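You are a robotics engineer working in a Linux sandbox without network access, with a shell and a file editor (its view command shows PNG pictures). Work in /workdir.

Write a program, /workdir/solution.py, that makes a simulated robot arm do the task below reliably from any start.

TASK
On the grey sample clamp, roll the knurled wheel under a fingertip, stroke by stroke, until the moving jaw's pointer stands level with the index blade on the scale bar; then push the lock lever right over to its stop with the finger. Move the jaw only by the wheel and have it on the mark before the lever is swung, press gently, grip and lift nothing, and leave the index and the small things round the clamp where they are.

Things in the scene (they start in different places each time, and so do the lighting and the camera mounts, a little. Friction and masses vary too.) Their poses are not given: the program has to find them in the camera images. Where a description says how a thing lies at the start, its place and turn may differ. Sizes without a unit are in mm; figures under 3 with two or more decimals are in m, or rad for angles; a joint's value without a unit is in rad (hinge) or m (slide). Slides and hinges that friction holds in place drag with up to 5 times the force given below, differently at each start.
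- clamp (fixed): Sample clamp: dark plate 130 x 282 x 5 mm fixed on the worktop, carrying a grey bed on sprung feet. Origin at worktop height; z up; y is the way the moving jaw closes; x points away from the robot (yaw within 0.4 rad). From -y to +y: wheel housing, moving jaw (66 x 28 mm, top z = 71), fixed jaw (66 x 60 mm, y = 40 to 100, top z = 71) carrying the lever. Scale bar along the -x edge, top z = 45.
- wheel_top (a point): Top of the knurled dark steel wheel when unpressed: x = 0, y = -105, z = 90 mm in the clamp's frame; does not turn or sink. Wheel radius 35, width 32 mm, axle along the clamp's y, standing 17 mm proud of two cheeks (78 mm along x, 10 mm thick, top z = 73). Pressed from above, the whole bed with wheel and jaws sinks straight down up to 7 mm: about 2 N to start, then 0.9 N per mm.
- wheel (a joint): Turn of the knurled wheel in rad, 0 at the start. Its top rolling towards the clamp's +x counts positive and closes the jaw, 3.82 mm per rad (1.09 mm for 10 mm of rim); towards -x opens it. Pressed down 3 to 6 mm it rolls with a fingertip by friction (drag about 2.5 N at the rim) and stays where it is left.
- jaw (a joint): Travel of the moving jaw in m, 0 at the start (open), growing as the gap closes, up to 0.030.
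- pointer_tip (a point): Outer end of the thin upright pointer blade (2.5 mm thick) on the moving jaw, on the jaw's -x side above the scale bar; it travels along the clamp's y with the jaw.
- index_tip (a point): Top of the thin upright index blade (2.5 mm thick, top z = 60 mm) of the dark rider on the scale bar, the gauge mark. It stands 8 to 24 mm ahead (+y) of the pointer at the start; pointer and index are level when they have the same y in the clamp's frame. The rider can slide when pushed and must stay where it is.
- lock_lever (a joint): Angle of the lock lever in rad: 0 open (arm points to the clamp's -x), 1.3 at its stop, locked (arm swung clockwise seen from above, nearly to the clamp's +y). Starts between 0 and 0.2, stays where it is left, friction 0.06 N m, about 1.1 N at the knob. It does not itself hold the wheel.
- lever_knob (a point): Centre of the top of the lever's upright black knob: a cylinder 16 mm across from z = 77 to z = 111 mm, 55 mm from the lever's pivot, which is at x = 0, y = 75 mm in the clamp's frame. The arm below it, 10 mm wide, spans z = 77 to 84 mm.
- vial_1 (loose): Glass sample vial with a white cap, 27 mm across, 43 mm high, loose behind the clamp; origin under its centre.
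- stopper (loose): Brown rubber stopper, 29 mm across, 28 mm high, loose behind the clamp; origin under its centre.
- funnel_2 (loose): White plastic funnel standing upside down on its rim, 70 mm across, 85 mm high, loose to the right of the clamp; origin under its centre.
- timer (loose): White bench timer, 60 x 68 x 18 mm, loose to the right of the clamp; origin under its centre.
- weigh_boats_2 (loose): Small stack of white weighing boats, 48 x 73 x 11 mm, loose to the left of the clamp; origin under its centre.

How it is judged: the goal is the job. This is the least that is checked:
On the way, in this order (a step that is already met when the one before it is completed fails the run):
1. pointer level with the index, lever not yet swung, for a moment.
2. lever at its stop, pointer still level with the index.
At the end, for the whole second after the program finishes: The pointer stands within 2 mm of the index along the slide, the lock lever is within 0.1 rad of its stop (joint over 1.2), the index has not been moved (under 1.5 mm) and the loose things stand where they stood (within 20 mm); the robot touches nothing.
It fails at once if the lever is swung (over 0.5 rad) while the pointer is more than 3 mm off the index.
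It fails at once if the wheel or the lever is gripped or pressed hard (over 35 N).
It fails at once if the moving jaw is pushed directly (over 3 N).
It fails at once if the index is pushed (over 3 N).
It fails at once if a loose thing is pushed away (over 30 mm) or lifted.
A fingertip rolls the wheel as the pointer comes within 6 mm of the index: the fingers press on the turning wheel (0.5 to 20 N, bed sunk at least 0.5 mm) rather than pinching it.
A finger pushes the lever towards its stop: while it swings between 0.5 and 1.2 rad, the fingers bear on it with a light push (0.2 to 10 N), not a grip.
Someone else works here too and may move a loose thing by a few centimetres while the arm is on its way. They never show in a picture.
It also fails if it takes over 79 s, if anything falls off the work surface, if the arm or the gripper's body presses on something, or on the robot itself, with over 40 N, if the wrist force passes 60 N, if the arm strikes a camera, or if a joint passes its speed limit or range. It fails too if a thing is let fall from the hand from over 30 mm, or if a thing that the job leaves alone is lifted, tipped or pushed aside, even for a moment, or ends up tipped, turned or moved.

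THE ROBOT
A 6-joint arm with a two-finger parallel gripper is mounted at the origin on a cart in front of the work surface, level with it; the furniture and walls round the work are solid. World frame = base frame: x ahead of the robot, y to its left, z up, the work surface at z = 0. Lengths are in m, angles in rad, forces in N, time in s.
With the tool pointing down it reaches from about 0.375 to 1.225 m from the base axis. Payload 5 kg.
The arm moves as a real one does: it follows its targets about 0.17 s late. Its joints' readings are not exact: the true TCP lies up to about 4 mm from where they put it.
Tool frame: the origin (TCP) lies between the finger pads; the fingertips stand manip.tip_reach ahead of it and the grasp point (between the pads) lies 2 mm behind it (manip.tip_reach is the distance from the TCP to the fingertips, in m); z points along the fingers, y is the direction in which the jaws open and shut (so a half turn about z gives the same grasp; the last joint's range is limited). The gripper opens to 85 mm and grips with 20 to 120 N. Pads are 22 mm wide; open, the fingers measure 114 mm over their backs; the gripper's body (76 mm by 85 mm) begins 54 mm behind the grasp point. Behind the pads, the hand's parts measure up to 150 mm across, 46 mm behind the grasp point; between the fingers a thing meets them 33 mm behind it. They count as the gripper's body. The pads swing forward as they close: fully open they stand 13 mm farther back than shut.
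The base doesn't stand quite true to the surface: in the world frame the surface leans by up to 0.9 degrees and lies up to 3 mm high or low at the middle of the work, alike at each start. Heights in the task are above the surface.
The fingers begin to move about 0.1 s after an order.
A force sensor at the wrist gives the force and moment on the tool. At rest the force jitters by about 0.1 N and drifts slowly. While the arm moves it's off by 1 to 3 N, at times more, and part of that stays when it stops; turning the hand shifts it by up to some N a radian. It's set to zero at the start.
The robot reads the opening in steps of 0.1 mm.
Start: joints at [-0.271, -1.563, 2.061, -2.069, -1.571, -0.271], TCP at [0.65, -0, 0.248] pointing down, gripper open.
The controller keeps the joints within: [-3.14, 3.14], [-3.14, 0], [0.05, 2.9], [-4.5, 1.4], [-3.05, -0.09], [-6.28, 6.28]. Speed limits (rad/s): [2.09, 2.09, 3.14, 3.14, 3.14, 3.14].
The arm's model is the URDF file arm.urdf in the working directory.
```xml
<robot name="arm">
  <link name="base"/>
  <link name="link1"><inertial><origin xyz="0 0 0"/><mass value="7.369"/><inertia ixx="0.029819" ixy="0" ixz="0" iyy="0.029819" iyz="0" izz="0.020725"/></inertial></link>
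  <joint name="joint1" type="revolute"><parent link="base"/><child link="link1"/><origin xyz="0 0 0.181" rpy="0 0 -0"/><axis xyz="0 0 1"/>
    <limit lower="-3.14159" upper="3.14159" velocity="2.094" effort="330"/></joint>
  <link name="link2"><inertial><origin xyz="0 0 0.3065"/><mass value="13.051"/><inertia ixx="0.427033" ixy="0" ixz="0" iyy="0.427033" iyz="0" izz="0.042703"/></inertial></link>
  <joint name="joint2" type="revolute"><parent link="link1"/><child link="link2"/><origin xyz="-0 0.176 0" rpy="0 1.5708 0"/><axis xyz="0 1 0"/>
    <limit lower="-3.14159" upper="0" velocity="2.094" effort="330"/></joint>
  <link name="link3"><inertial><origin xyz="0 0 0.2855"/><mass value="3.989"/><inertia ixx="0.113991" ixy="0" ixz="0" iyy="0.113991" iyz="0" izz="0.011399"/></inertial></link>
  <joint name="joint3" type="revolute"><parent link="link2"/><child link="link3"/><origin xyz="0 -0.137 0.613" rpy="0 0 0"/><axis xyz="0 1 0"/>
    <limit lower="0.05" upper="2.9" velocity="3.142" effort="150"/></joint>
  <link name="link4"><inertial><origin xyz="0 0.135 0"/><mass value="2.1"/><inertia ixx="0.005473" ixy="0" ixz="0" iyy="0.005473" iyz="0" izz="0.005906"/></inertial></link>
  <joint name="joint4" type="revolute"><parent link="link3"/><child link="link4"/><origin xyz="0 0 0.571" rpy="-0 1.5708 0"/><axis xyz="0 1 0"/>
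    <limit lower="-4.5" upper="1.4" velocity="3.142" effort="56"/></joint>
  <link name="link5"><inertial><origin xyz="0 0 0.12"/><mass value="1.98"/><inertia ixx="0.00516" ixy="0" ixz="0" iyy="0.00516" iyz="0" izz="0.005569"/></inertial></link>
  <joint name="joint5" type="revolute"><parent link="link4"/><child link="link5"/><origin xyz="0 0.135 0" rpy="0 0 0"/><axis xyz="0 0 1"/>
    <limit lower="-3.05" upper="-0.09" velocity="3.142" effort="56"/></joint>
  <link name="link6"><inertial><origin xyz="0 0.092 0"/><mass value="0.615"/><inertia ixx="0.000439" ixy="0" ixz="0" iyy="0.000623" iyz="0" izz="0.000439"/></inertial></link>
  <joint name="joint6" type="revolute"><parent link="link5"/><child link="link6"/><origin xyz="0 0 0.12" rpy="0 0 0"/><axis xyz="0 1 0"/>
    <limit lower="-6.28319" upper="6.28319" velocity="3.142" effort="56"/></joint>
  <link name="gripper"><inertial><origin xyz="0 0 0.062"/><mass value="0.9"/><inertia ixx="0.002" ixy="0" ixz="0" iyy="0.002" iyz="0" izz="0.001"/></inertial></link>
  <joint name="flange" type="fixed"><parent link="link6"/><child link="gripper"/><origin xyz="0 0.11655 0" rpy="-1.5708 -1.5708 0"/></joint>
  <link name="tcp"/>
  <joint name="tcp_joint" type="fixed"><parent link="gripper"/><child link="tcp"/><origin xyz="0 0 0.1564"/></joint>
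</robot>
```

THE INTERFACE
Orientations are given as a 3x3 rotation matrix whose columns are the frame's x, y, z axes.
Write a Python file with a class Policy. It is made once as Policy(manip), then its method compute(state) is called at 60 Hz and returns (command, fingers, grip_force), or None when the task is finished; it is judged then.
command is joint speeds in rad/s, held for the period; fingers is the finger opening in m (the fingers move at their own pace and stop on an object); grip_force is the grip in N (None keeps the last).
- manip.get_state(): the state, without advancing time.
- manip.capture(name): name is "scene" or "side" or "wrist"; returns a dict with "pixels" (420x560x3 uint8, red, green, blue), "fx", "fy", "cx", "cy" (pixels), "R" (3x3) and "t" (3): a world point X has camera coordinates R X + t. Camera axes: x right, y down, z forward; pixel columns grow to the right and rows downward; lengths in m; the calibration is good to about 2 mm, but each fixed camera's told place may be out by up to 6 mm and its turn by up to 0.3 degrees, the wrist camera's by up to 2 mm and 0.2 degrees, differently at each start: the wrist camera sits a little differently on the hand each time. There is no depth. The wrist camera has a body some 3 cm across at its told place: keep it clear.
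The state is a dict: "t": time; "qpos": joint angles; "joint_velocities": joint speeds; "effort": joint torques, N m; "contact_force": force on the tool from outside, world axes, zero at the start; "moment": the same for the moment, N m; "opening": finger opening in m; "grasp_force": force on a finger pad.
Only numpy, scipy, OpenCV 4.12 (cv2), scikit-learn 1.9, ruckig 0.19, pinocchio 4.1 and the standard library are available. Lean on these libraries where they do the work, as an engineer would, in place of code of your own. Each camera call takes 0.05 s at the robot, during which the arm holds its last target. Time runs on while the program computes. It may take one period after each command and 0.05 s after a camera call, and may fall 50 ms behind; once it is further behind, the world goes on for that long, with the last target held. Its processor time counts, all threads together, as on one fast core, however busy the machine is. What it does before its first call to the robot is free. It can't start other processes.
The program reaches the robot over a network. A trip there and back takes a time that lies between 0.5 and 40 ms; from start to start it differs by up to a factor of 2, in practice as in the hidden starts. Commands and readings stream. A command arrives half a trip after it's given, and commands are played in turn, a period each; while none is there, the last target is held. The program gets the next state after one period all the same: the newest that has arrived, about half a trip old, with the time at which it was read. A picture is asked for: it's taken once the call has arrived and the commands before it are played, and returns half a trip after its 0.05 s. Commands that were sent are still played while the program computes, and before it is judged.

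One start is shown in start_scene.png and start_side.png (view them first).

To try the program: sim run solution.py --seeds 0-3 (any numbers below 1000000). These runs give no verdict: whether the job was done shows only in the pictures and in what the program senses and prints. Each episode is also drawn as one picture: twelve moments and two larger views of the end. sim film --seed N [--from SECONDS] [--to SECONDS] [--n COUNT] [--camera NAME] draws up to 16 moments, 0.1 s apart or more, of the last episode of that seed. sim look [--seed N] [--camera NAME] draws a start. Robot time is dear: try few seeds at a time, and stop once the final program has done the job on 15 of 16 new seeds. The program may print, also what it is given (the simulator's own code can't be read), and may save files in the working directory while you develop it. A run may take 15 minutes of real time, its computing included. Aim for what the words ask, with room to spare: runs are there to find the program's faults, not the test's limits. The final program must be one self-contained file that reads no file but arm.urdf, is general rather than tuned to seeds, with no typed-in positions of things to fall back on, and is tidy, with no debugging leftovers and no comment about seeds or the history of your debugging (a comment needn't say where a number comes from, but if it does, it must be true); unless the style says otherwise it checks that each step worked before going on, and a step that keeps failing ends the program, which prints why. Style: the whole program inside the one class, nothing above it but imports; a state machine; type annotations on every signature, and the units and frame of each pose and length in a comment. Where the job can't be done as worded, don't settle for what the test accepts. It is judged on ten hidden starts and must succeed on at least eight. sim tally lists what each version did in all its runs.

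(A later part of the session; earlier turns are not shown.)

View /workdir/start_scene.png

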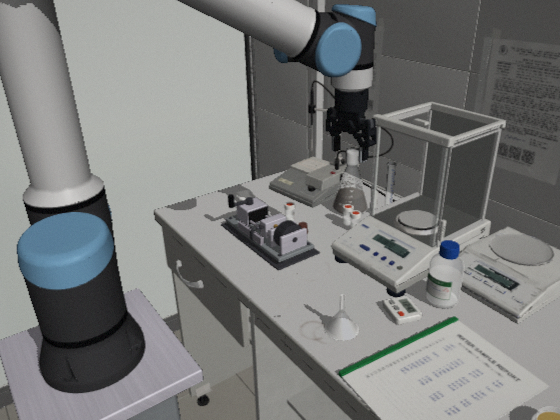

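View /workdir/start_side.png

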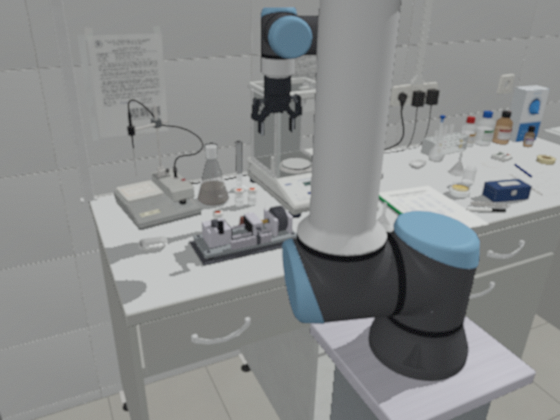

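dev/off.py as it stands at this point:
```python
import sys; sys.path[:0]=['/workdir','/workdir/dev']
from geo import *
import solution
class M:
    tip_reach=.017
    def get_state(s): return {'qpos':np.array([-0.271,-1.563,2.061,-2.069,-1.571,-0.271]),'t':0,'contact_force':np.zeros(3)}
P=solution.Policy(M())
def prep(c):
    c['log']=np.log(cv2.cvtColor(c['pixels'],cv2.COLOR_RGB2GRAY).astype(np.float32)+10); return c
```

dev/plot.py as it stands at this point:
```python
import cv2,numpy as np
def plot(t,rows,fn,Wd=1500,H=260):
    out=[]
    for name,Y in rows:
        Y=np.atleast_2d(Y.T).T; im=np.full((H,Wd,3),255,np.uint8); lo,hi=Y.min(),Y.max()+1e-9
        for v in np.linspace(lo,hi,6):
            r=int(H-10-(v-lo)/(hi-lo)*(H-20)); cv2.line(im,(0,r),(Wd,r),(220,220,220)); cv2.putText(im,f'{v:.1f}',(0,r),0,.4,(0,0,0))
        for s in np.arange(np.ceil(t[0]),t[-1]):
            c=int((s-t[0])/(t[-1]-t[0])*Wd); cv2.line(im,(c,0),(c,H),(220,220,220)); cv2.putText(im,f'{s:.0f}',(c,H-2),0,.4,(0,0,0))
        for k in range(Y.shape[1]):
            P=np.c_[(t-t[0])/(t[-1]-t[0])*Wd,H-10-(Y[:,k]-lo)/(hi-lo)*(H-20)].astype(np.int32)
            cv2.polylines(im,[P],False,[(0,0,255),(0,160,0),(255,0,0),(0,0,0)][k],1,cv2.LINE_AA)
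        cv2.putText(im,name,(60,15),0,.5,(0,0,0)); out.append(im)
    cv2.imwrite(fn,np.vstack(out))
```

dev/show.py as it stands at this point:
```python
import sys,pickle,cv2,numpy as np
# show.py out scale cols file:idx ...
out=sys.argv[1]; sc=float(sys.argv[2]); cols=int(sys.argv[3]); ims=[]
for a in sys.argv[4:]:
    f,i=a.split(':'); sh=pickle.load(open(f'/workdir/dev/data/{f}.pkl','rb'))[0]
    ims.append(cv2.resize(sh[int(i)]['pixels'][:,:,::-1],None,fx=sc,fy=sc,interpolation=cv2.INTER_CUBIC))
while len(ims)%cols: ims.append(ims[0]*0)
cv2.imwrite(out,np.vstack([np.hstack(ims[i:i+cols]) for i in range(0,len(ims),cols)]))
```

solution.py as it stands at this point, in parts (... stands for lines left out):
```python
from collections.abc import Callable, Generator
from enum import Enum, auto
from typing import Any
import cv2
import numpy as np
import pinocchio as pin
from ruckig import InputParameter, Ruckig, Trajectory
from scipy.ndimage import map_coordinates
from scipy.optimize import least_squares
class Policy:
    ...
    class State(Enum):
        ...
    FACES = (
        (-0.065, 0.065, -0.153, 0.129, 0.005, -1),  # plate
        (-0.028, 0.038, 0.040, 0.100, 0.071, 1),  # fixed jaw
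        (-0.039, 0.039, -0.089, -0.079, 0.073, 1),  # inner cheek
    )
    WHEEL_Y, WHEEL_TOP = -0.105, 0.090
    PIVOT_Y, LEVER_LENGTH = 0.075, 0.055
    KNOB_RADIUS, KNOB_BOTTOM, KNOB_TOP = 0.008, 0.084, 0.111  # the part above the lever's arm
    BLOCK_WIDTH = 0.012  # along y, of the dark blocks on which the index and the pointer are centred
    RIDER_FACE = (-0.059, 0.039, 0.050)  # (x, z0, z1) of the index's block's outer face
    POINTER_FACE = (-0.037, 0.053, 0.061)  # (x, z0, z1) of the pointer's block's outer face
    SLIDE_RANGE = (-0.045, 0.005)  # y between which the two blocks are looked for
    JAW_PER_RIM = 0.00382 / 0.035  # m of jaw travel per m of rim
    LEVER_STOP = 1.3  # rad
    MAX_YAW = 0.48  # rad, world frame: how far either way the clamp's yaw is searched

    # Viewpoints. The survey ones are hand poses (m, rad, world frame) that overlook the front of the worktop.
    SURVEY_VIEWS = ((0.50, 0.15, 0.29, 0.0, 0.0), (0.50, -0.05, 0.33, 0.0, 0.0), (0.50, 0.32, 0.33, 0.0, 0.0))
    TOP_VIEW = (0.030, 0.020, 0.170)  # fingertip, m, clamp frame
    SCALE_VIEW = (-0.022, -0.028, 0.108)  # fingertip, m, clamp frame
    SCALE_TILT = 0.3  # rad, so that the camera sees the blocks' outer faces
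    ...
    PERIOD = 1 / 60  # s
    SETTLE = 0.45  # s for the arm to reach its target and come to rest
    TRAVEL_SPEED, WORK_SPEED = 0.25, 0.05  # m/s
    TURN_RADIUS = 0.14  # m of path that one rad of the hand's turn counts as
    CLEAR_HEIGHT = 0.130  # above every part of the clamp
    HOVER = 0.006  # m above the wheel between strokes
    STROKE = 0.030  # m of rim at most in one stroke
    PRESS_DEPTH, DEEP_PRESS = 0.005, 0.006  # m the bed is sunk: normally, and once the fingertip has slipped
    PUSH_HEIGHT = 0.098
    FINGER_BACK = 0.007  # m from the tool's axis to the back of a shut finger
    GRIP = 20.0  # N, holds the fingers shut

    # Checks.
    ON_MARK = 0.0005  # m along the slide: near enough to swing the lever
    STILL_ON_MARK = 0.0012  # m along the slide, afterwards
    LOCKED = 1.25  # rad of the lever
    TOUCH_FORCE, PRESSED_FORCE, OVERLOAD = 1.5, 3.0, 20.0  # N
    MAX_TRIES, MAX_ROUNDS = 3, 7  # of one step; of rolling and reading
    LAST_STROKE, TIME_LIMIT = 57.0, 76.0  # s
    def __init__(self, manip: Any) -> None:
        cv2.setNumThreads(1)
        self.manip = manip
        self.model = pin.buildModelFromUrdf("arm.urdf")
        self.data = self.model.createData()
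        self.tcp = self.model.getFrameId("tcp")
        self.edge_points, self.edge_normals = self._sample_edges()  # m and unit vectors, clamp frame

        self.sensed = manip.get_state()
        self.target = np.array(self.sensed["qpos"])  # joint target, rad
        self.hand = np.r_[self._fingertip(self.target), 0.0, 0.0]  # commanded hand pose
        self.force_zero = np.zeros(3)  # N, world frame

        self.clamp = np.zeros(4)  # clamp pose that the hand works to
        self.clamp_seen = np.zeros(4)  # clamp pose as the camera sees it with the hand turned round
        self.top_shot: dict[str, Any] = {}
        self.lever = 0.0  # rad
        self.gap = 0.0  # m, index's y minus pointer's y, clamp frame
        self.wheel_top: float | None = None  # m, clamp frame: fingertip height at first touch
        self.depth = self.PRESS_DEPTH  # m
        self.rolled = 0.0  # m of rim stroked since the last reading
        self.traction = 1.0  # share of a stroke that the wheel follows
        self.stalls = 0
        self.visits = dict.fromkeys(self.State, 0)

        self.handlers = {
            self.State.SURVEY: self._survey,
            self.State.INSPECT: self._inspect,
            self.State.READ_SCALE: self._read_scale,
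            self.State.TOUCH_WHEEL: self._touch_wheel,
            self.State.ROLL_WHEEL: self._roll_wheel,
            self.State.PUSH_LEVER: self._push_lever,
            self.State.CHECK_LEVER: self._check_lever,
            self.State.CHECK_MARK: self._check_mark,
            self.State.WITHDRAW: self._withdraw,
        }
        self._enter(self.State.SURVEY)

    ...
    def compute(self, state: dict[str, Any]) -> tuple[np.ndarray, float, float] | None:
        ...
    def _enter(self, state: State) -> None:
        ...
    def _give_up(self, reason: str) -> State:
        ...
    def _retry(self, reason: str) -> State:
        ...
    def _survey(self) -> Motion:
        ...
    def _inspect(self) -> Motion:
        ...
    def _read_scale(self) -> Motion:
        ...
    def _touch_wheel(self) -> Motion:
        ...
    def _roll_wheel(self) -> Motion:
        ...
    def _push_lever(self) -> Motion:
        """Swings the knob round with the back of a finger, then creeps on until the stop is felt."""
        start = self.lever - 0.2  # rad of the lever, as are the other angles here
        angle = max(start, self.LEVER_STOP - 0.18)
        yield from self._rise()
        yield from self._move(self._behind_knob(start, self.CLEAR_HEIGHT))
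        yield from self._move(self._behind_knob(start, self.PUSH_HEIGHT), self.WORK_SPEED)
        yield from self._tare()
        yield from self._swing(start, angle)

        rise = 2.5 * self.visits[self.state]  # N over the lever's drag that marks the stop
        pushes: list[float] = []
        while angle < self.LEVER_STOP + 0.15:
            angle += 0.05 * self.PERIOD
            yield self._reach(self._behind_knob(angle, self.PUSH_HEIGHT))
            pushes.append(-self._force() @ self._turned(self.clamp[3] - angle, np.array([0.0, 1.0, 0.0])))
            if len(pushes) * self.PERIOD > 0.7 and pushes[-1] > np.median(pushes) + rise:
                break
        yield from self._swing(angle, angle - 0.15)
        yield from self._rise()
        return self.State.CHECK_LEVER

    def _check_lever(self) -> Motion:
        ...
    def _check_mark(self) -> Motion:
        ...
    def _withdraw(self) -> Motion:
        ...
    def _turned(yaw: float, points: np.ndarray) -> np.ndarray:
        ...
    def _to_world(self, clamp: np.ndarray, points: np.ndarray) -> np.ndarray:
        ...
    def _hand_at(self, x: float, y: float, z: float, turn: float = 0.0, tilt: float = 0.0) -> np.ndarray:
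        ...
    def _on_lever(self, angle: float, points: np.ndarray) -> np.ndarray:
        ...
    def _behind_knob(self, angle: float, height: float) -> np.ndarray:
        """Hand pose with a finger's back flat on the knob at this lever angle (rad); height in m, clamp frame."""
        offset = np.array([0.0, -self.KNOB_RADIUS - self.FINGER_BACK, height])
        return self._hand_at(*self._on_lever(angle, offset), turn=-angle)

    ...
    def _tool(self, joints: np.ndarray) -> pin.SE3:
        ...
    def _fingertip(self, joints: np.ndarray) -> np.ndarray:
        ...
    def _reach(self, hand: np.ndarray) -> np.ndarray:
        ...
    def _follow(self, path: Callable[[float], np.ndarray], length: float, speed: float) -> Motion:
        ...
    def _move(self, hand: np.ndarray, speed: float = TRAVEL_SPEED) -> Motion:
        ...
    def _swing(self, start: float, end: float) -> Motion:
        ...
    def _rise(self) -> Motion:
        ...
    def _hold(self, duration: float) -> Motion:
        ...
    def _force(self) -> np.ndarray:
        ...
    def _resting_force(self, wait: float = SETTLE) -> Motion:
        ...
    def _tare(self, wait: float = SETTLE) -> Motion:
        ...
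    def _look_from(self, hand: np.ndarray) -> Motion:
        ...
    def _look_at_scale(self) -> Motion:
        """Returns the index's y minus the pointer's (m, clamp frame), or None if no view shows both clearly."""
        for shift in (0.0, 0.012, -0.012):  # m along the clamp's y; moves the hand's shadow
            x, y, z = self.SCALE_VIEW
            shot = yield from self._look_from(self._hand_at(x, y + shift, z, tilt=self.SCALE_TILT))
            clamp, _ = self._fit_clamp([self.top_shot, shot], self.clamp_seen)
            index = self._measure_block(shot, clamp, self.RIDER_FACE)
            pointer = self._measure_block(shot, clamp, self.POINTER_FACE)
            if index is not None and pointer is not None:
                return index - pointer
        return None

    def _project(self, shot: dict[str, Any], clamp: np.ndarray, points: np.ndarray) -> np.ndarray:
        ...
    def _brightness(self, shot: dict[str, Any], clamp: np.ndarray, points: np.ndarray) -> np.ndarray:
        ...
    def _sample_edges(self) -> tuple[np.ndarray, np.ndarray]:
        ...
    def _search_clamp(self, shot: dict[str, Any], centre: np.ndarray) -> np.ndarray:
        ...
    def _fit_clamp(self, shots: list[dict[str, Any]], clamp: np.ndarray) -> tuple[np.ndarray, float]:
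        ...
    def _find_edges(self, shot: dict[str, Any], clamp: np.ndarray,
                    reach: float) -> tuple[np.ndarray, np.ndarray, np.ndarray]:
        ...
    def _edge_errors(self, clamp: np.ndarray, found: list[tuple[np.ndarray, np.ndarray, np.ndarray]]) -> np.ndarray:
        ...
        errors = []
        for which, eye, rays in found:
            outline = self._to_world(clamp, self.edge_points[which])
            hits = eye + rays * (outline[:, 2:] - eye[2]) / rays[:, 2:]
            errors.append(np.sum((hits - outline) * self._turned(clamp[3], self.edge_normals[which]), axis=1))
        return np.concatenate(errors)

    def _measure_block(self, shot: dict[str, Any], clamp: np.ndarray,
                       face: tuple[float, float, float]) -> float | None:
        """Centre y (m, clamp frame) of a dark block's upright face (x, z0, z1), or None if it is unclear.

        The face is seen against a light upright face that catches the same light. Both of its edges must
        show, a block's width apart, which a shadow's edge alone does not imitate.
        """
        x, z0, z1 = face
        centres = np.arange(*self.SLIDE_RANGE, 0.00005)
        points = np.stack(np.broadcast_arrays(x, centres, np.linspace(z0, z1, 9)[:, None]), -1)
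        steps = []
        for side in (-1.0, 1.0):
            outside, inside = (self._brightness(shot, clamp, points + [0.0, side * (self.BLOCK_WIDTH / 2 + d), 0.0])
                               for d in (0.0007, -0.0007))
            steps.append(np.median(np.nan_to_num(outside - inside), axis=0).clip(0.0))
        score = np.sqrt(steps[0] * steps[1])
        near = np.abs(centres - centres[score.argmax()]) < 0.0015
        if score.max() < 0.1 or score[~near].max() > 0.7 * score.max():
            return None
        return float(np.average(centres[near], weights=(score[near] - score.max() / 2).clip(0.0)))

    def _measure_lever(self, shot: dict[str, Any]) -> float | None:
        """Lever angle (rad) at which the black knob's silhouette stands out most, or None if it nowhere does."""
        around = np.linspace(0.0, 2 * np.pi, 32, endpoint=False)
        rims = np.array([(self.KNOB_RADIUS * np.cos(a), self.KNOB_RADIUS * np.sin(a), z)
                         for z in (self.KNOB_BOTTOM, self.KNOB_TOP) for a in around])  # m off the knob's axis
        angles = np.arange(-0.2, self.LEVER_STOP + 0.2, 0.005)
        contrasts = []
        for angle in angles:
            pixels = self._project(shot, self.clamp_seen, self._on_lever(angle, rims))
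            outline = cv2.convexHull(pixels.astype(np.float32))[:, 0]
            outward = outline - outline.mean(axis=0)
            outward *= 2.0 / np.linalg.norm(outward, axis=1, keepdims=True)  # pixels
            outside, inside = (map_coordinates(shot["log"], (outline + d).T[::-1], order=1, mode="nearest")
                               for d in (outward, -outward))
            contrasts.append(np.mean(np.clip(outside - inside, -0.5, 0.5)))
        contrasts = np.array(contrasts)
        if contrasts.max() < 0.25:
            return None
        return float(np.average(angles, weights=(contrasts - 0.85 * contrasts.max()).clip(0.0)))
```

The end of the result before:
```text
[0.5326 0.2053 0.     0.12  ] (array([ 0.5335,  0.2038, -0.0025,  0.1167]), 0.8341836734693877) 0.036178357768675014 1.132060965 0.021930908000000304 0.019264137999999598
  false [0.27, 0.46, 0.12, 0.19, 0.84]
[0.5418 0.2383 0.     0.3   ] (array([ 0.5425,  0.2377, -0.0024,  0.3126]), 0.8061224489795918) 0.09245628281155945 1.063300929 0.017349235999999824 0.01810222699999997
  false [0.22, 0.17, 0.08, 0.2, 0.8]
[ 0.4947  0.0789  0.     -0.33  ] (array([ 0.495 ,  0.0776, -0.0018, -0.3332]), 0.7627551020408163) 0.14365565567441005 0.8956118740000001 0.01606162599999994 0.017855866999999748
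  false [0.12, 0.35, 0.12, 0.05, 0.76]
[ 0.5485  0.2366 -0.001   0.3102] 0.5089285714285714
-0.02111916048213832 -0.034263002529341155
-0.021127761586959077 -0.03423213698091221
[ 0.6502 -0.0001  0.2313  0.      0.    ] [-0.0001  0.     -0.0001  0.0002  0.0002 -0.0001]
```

```bash
cd /workdir && python3 - <<'E'
s=open('solution.py').read()
s=s.replace("""        self.hand = np.r_[self._fingertip(self.target), 0.0, 0.0]  # commanded hand pose
""","""        _, tilt, yaw = pin.rpy.matrixToRpy(self._tool(self.target).rotation)
        self.hand = np.r_[self._fingertip(self.target), yaw, tilt]  # commanded hand pose
""")
open('solution.py','w').write(s)
E
cat solution.py dev/wrap.py > dev/t.py; sim run dev/t.py --seeds 2
```

```text
seed 2: ran (45.42 s, 1.0 s of it while the program computed)
  peaks (forces smoothed over 0.04 s; joint_speed as a share of its limit): {'wrist_N': 10.41, 'joint_speed': 0.66}
  printed:
    fit [ 0.495   0.0775 -0.0019 -0.3328] 0.74
    fit [ 0.5015  0.0794 -0.0016 -0.3321] 0.77
    The index is +17.69 mm from the pointer.
    The index is -0.16 mm from the pointer.
    The lever is at 1.32 rad.
    Done: locked, with the index -0.19 mm from the pointer.
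    saved r_4982_784 top 0.0918759968413386 SURVEY@0.0 INSPECT@1.9 READ_SCALE@5.5 TOUCH_WHEEL@7.0 ROLL_WHEEL@11.1 READ_SCALE@28.0 PUSH_LEVER@30.4 CHECK_LEVER@39.1 CHECK_MARK@40.7 WITHDRAW@43.1 DONE@44.1
seed 2 drawn, picture: /workdir/pics/film_7_2.png
1 run
```

View /workdir/pics/film_7_2.png

```bash
cd /workdir && cat > dev/rv.py <<'E'
import sys; sys.path.insert(0,'/workdir/dev')
from off import *
from plot import plot
def forces(f,fn,t0=0,t1=99):
    sh,L,p,ps=load(f); L=L[(L[:,0]>t0)&(L[:,0]<t1)]
    l=lambda X:W(np.r_[0,0,0,-p[3]],X)
    A=l(L[:,1:4]-p[:3])*1000;B=l(L[:,4:7]-p[:3])*1000
    plot(L[:,0],[('x',np.c_[A[:,0],B[:,0]]),('z',np.clip(np.c_[A[:,2],B[:,2]],0,110)),('F',l(L[:,7:10]))],fn,H=300)
def scale_imgs(f,S=5):
    sh,L,p,ps=load(f); sh=[prep(c) for c in sh]; top=[c for c in sh if c['state']=='INSPECT'][-1]; out=[]
    for c in sh:
        if c['state'] not in('READ_SCALE','CHECK_MARK'): continue
        q,_=P._fit_clamp([top,c],ps); yi=P._measure_block(c,q,P.RIDER_FACE); yp=P._measure_block(c,q,P.POINTER_FACE)
        u,v=proj(c,W(q,np.array([-.047,-.022,.052]))).astype(int)
        im=c['pixels'][v-32:v+32,u-36:u+36,::-1]; im=cv2.resize(np.clip(im*(220/np.percentile(im,97)),0,255).astype(np.uint8),None,fx=S,fy=S,interpolation=cv2.INTER_CUBIC)
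        for y,(x,z0,z1) in ((yi,P.RIDER_FACE),(yp,P.POINTER_FACE)):
            if y is None: continue
            for d in (-.006,0,.006):
                A=(proj(c,W(q,np.array([[x,y+d,z0],[x,y+d,z1]])))-[u-36,v-32]+.5)*S
                cv2.line(im,tuple(A[0].astype(int)),tuple(A[1].astype(int)),(0,0,255),1)
        cv2.putText(im,f[2:]+' '+' '.join('None' if y is None else f'{y*1e3:.1f}' for y in (yi,yp)),(3,14),0,.5,(0,255,255),1)
        out.append(im)
    return out
def sheet(ims,cols,fn):
    while len(ims)%cols: ims.append(ims[0]*0)
    cv2.imwrite(fn,np.vstack([np.hstack(ims[i:i+cols]) for i in range(0,len(ims),cols)]))
E
python3 - <<'E'
import sys; sys.path.insert(0,'dev')
from rv import *
f='r_4982_784'; forces(f,'dev/f.png',8,40); sheet(scale_imgs(f,7),3,'dev/v.png')
E
```

View /workdir/dev/f.png

View /workdir/dev/v.png

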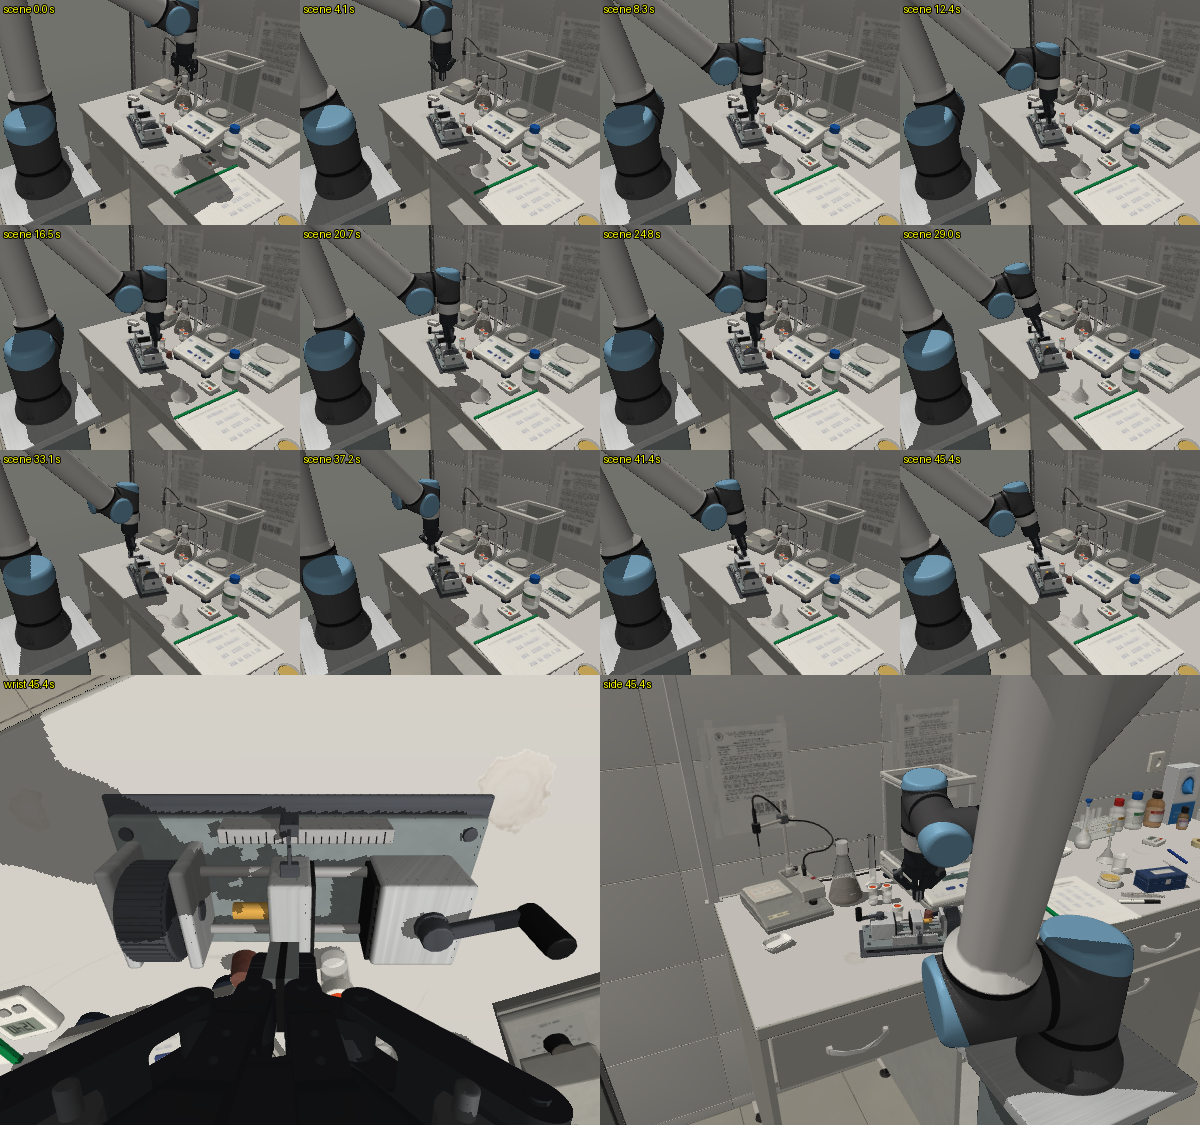

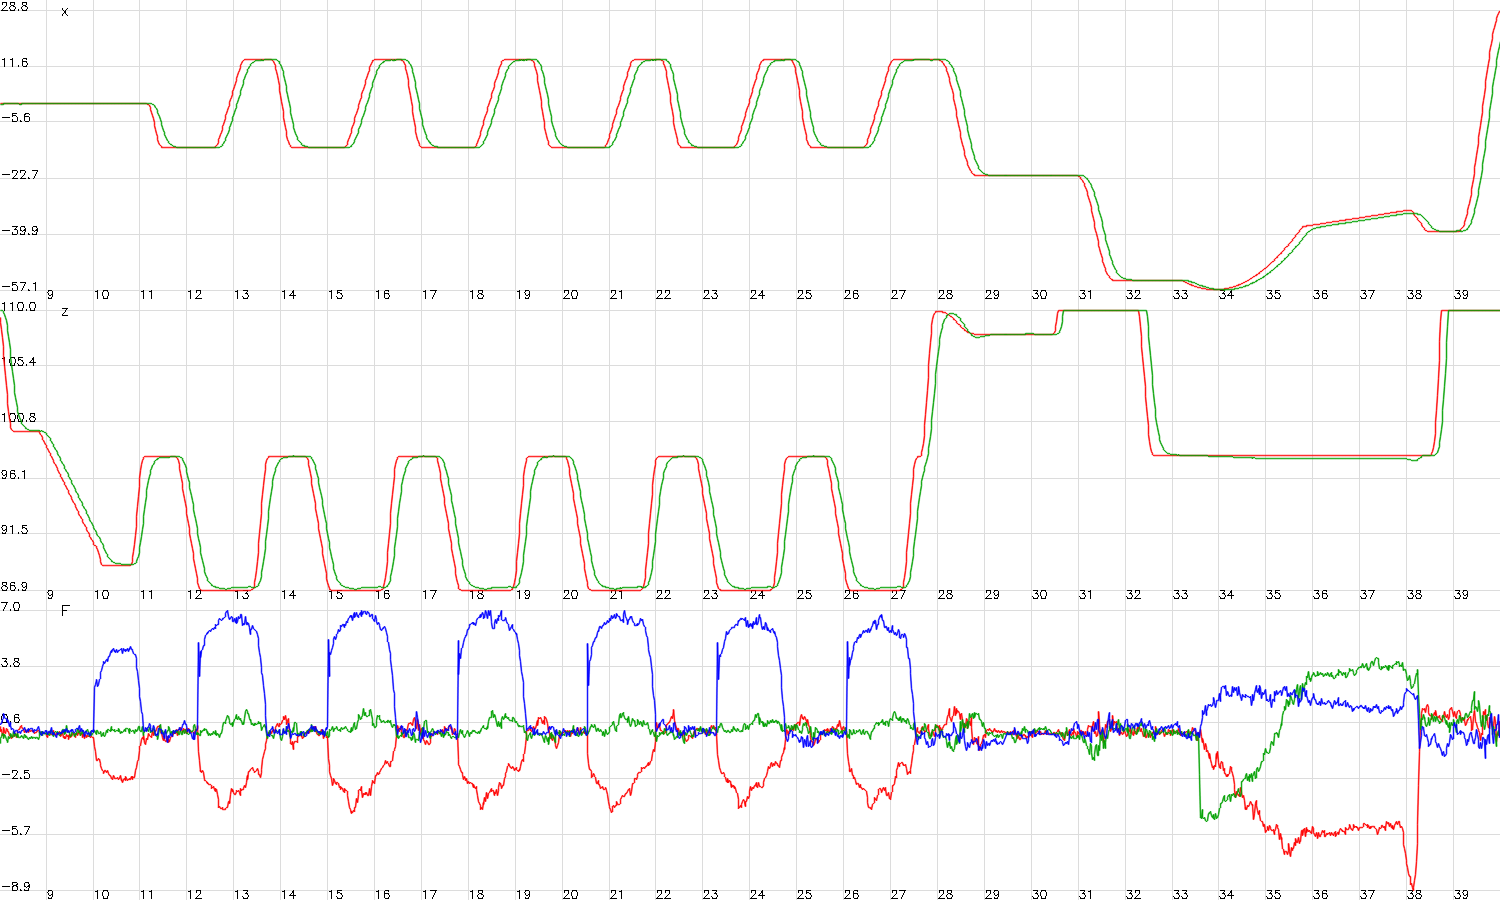

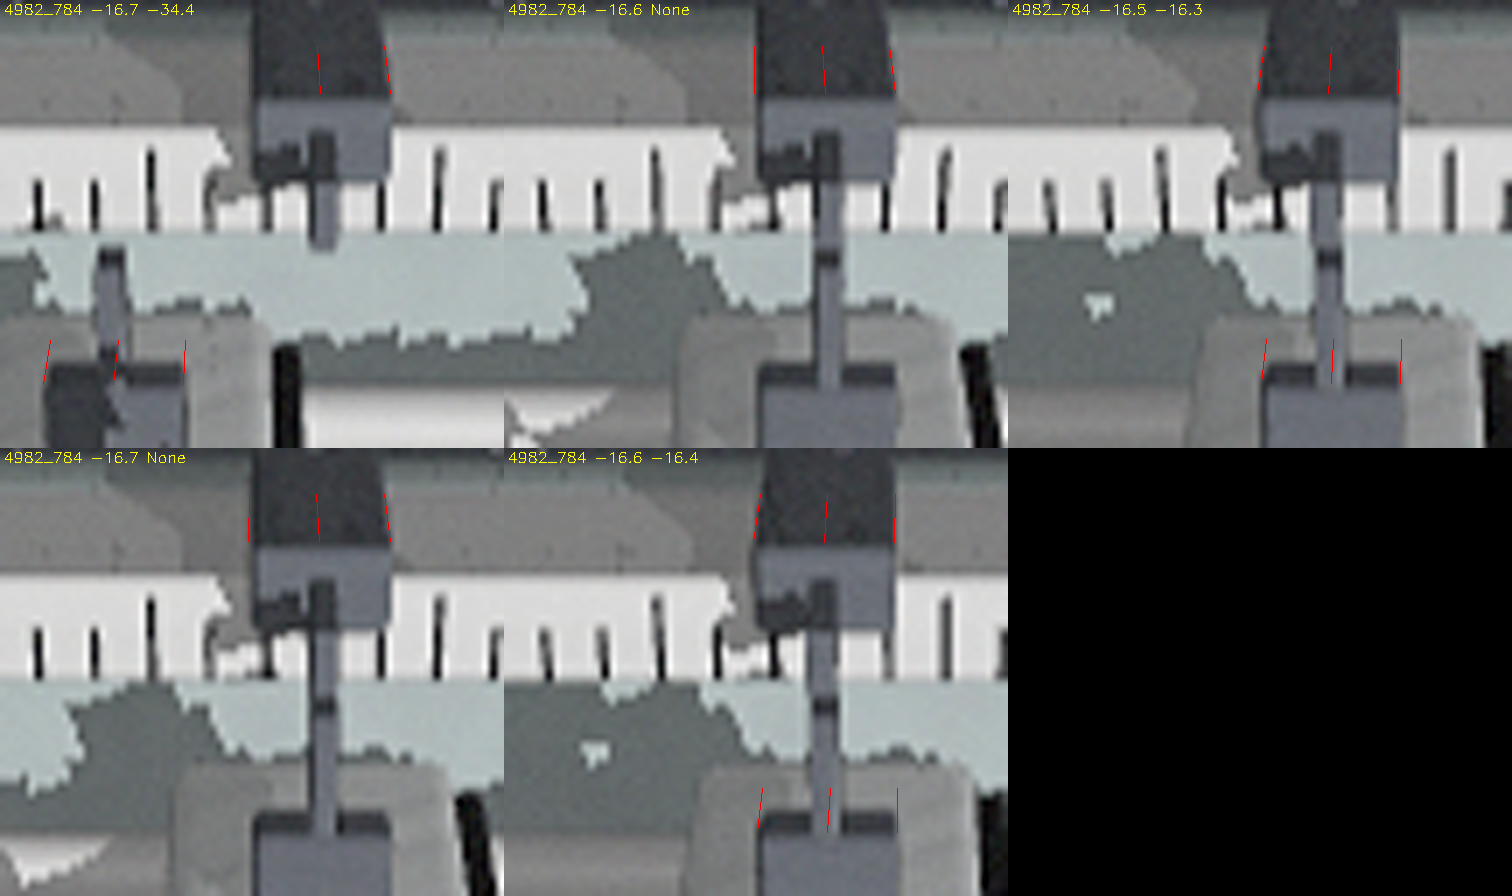

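```bash
cd /workdir && sim film --seed 2 --from 33 --to 38 --n 4 --camera wrist
```

```text
picture: /workdir/pics/part_0_2.png
```

View /workdir/pics/part_0_2.png

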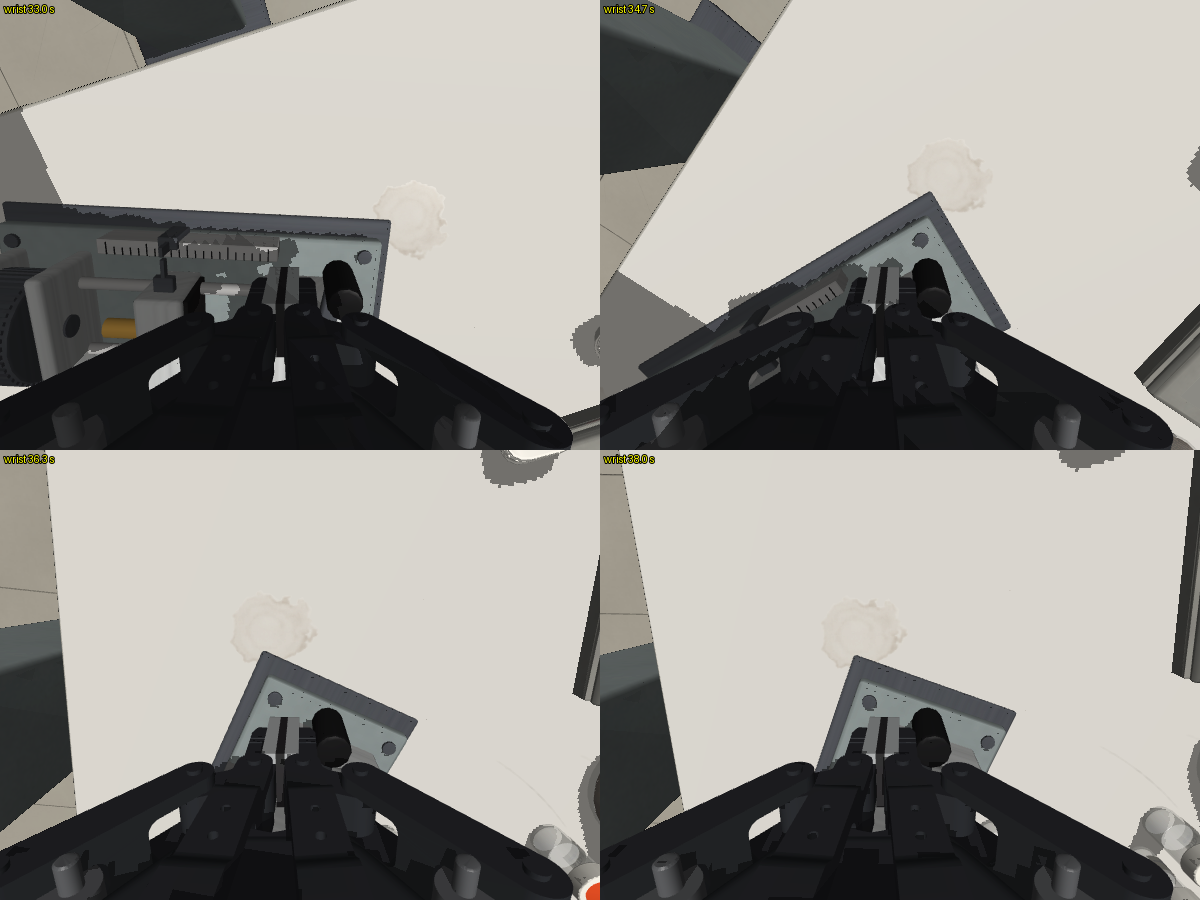

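```bash
cd /workdir && python3 - <<'E'
s=open('solution.py').read()
def rep(a,b):
    global s
    assert s.count(a)==1,(s.count(a),a); s=s.replace(a,b)
rep("""    RIDER_FACE = (-0.059, 0.039, 0.050)  # (x, z0, z1) of the index's block's outer face
    POINTER_FACE = (-0.037, 0.053, 0.061)  # (x, z0, z1) of the pointer's block's outer face
""","""    RIDER_BAND = ((-0.059, 0.038), (-0.059, 0.051))  # (x, z) to (x, z): up the rider's outer face
    POINTER_BAND = ((-0.037, 0.055), (-0.031, 0.061))  # (x, z) to (x, z): over the pointer's block
""")
rep("self.RIDER_FACE)","self.RIDER_BAND)"); rep("self.POINTER_FACE)","self.POINTER_BAND)")
a=s.index("    def _measure_block"); b=s.index("    def _measure_lever")
s=s[:a]+'''    def _measure_block(self, shot: dict[str, Any], clamp: np.ndarray,
                       band: tuple[tuple[float, float], ...]) -> float | None:
        """Centre y (m, clamp frame) of the dark block that crosses a band (m, clamp frame), or None if unclear.

        The block's upright face is seen against a light upright face that catches the same light. Both of
        its edges must show, a block's width apart, which the edge of a shadow does not imitate.
        """
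        x, z = np.linspace(*band, 12).T[..., None]
        centres = np.arange(*self.SLIDE_RANGE, 0.00005)
        points = np.stack(np.broadcast_arrays(x, centres, z), -1)
        steps = []
        for side in (-1.0, 1.0):
            outside, inside = (self._brightness(shot, clamp, points + [0.0, side * (self.BLOCK_WIDTH / 2 + d), 0.0])
                               for d in (0.0007, -0.0007))
            steps.append(np.nan_to_num(outside - inside).clip(0.0))
        score = np.sort(np.sqrt(steps[0] * steps[1]), axis=0)[6:].mean(axis=0)  # the clearer half of the rows
        near = np.abs(centres - centres[score.argmax()]) < 0.0015
        if score.max() < 0.1 or score[~near].max() > 0.7 * score.max():
            return None
        return float(np.average(centres[near], weights=(score[near] - score.max() / 2).clip(0.0)))

'''+s[b:]
rep("    FINGER_BACK = 0.007  # m from the tool's axis to the back of a shut finger\n","    PAD_SIDE = 0.011  # m from the tool's axis to the side of the pads\n")
rep('''"""Hand pose with a finger's back flat on the knob at''','''"""Hand pose with the pads' side flat on the knob at''')
rep("self.FINGER_BACK","self.PAD_SIDE"); rep("turn=-angle)","turn=np.pi / 2 - angle)")
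rep("with the back of a finger, then","with the side of the fingertip, then")
rep("angle += 0.05 * self.PERIOD","angle += 0.04 * self.PERIOD")
rep("self.LEVER_STOP - 0.18)","self.LEVER_STOP - 0.14)")
open('solution.py','w').write(s)
r=open('dev/rv.py').read()
r=r.replace("_FACE","_BAND").replace("(x,z0,z1) in","((x,z0),(x1,z1)) in").replace("[x,y+d,z1]","[x1,y+d,z1]").replace("-.047,-.022,.052","-.044,-.022,.052")
r+='''
def lever(f):
    sh,L,p,ps=load(f); L=L[L[:,10]==P.State.PUSH_LEVER.value]
    th=-(L[:,11]-p[3]-np.pi*1.5); F=W(np.r_[0,0,0,-p[3]],L[:,7:10])
    return L[:,0],th,np.c_[-(F[:,0]*np.sin(th)+F[:,1]*np.cos(th)),-F[:,0]*np.cos(th)+F[:,1]*np.sin(th),F[:,2],np.linalg.norm(F,axis=1)]
'''
open('dev/rv.py','w').write(r)
E
python3 - <<'E'
import sys; sys.path.insert(0,'/workdir/dev')
from rv import *
sheet(scale_imgs('r_4982_784',7),3,'dev/v.png')
E
mkdir -p dev/old; mv dev/data/r_4982_784.pkl dev/data/o_4982_784.pkl
cat solution.py dev/wrap.py > dev/t.py; sim run dev/t.py --seeds 2-5
```

```text
seed 2: ran (46.39 s, 1.0 s of it while the program computed)
  peaks (forces smoothed over 0.04 s; joint_speed as a share of its limit): {'wrist_N': 9.98, 'joint_speed': 0.59}
  printed:
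    fit [ 0.495   0.0775 -0.0019 -0.3328] 0.74
    fit [ 0.5015  0.0794 -0.0016 -0.3321] 0.77
    The index is +17.64 mm from the pointer.
    The index is -0.11 mm from the pointer.
    The lever is at 1.32 rad.
    Done: locked, with the index -0.19 mm from the pointer.
    saved r_4982_784 top 0.0918759968413386 SURVEY@0.0 INSPECT@1.9 READ_SCALE@5.5 TOUCH_WHEEL@7.0 ROLL_WHEEL@11.1 READ_SCALE@28.0 PUSH_LEVER@29.4 CHECK_LEVER@41.1 CHECK_MARK@42.6 WITHDRAW@44.1 DONE@45.1
seed 3: ran (38.9 s, 0.96 s of it while the program computed)
  peaks (forces smoothed over 0.04 s; joint_speed as a share of its limit): {'wrist_N': 7.72, 'joint_speed': 0.55}
  printed:
    fit [ 5.224e-01  1.741e-01 -1.000e-04  3.700e-02] 0.78
    fit [ 0.5265  0.1742 -0.0014  0.0362] 0.7
    The index is +9.74 mm from the pointer.
    The index is -0.25 mm from the pointer.
    The lever is at 1.32 rad.
    Done: locked, with the index -0.26 mm from the pointer.
    saved r_5244_1741 top 0.09081114359862073 SURVEY@0.0 INSPECT@1.9 READ_SCALE@5.7 TOUCH_WHEEL@7.2 ROLL_WHEEL@11.4 READ_SCALE@20.2 PUSH_LEVER@21.6 CHECK_LEVER@33.6 CHECK_MARK@35.1 WITHDRAW@36.6 DONE@37.6
seed 4: ran (46.65 s, 0.93 s of it while the program computed)
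  peaks (forces smoothed over 0.04 s; joint_speed as a share of its limit): {'wrist_N': 7.78, 'joint_speed': 0.54}
  printed:
    fit [ 0.4887  0.212  -0.0016 -0.338 ] 0.86
    fit [ 0.4925  0.2125 -0.0016 -0.3384] 0.78
    The index is +17.80 mm from the pointer.
    The index is -0.25 mm from the pointer.
    The lever is at 1.32 rad.
    Done: locked, with the index -0.24 mm from the pointer.
    saved r_4906_2123 top 0.09255215667899845 SURVEY@0.0 INSPECT@1.9 READ_SCALE@5.5 TOUCH_WHEEL@6.9 ROLL_WHEEL@11.0 READ_SCALE@27.8 PUSH_LEVER@29.3 CHECK_LEVER@41.4 CHECK_MARK@42.9 WITHDRAW@44.4 DONE@45.3
seed 5: ran (38.29 s, 0.97 s of it while the program computed)
  peaks (forces smoothed over 0.04 s; joint_speed as a share of its limit): {'wrist_N': 7.78, 'joint_speed': 0.53}
  printed:
    fit [ 0.4938  0.2228 -0.0034 -0.1865] 0.77
    fit [ 0.4952  0.2251 -0.0018 -0.1868] 0.79
    The index is +9.10 mm from the pointer.
    The index is -0.15 mm from the pointer.
    The lever is at 1.32 rad.
    Done: locked, with the index -0.17 mm from the pointer.
    saved r_4945_2240 top 0.09334508040947931 SURVEY@0.0 INSPECT@1.9 READ_SCALE@5.6 TOUCH_WHEEL@7.1 ROLL_WHEEL@11.0 READ_SCALE@19.6 PUSH_LEVER@21.1 CHECK_LEVER@33.0 CHECK_MARK@34.5 WITHDRAW@36.0 DONE@37.0
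seed 2 drawn, picture: /workdir/pics/film_11_2.png
seed 3 drawn, picture: /workdir/pics/film_11_3.png
seed 4 drawn, picture: /workdir/pics/film_11_4.png
seed 5 drawn, picture: /workdir/pics/film_11_5.png
4 run
```

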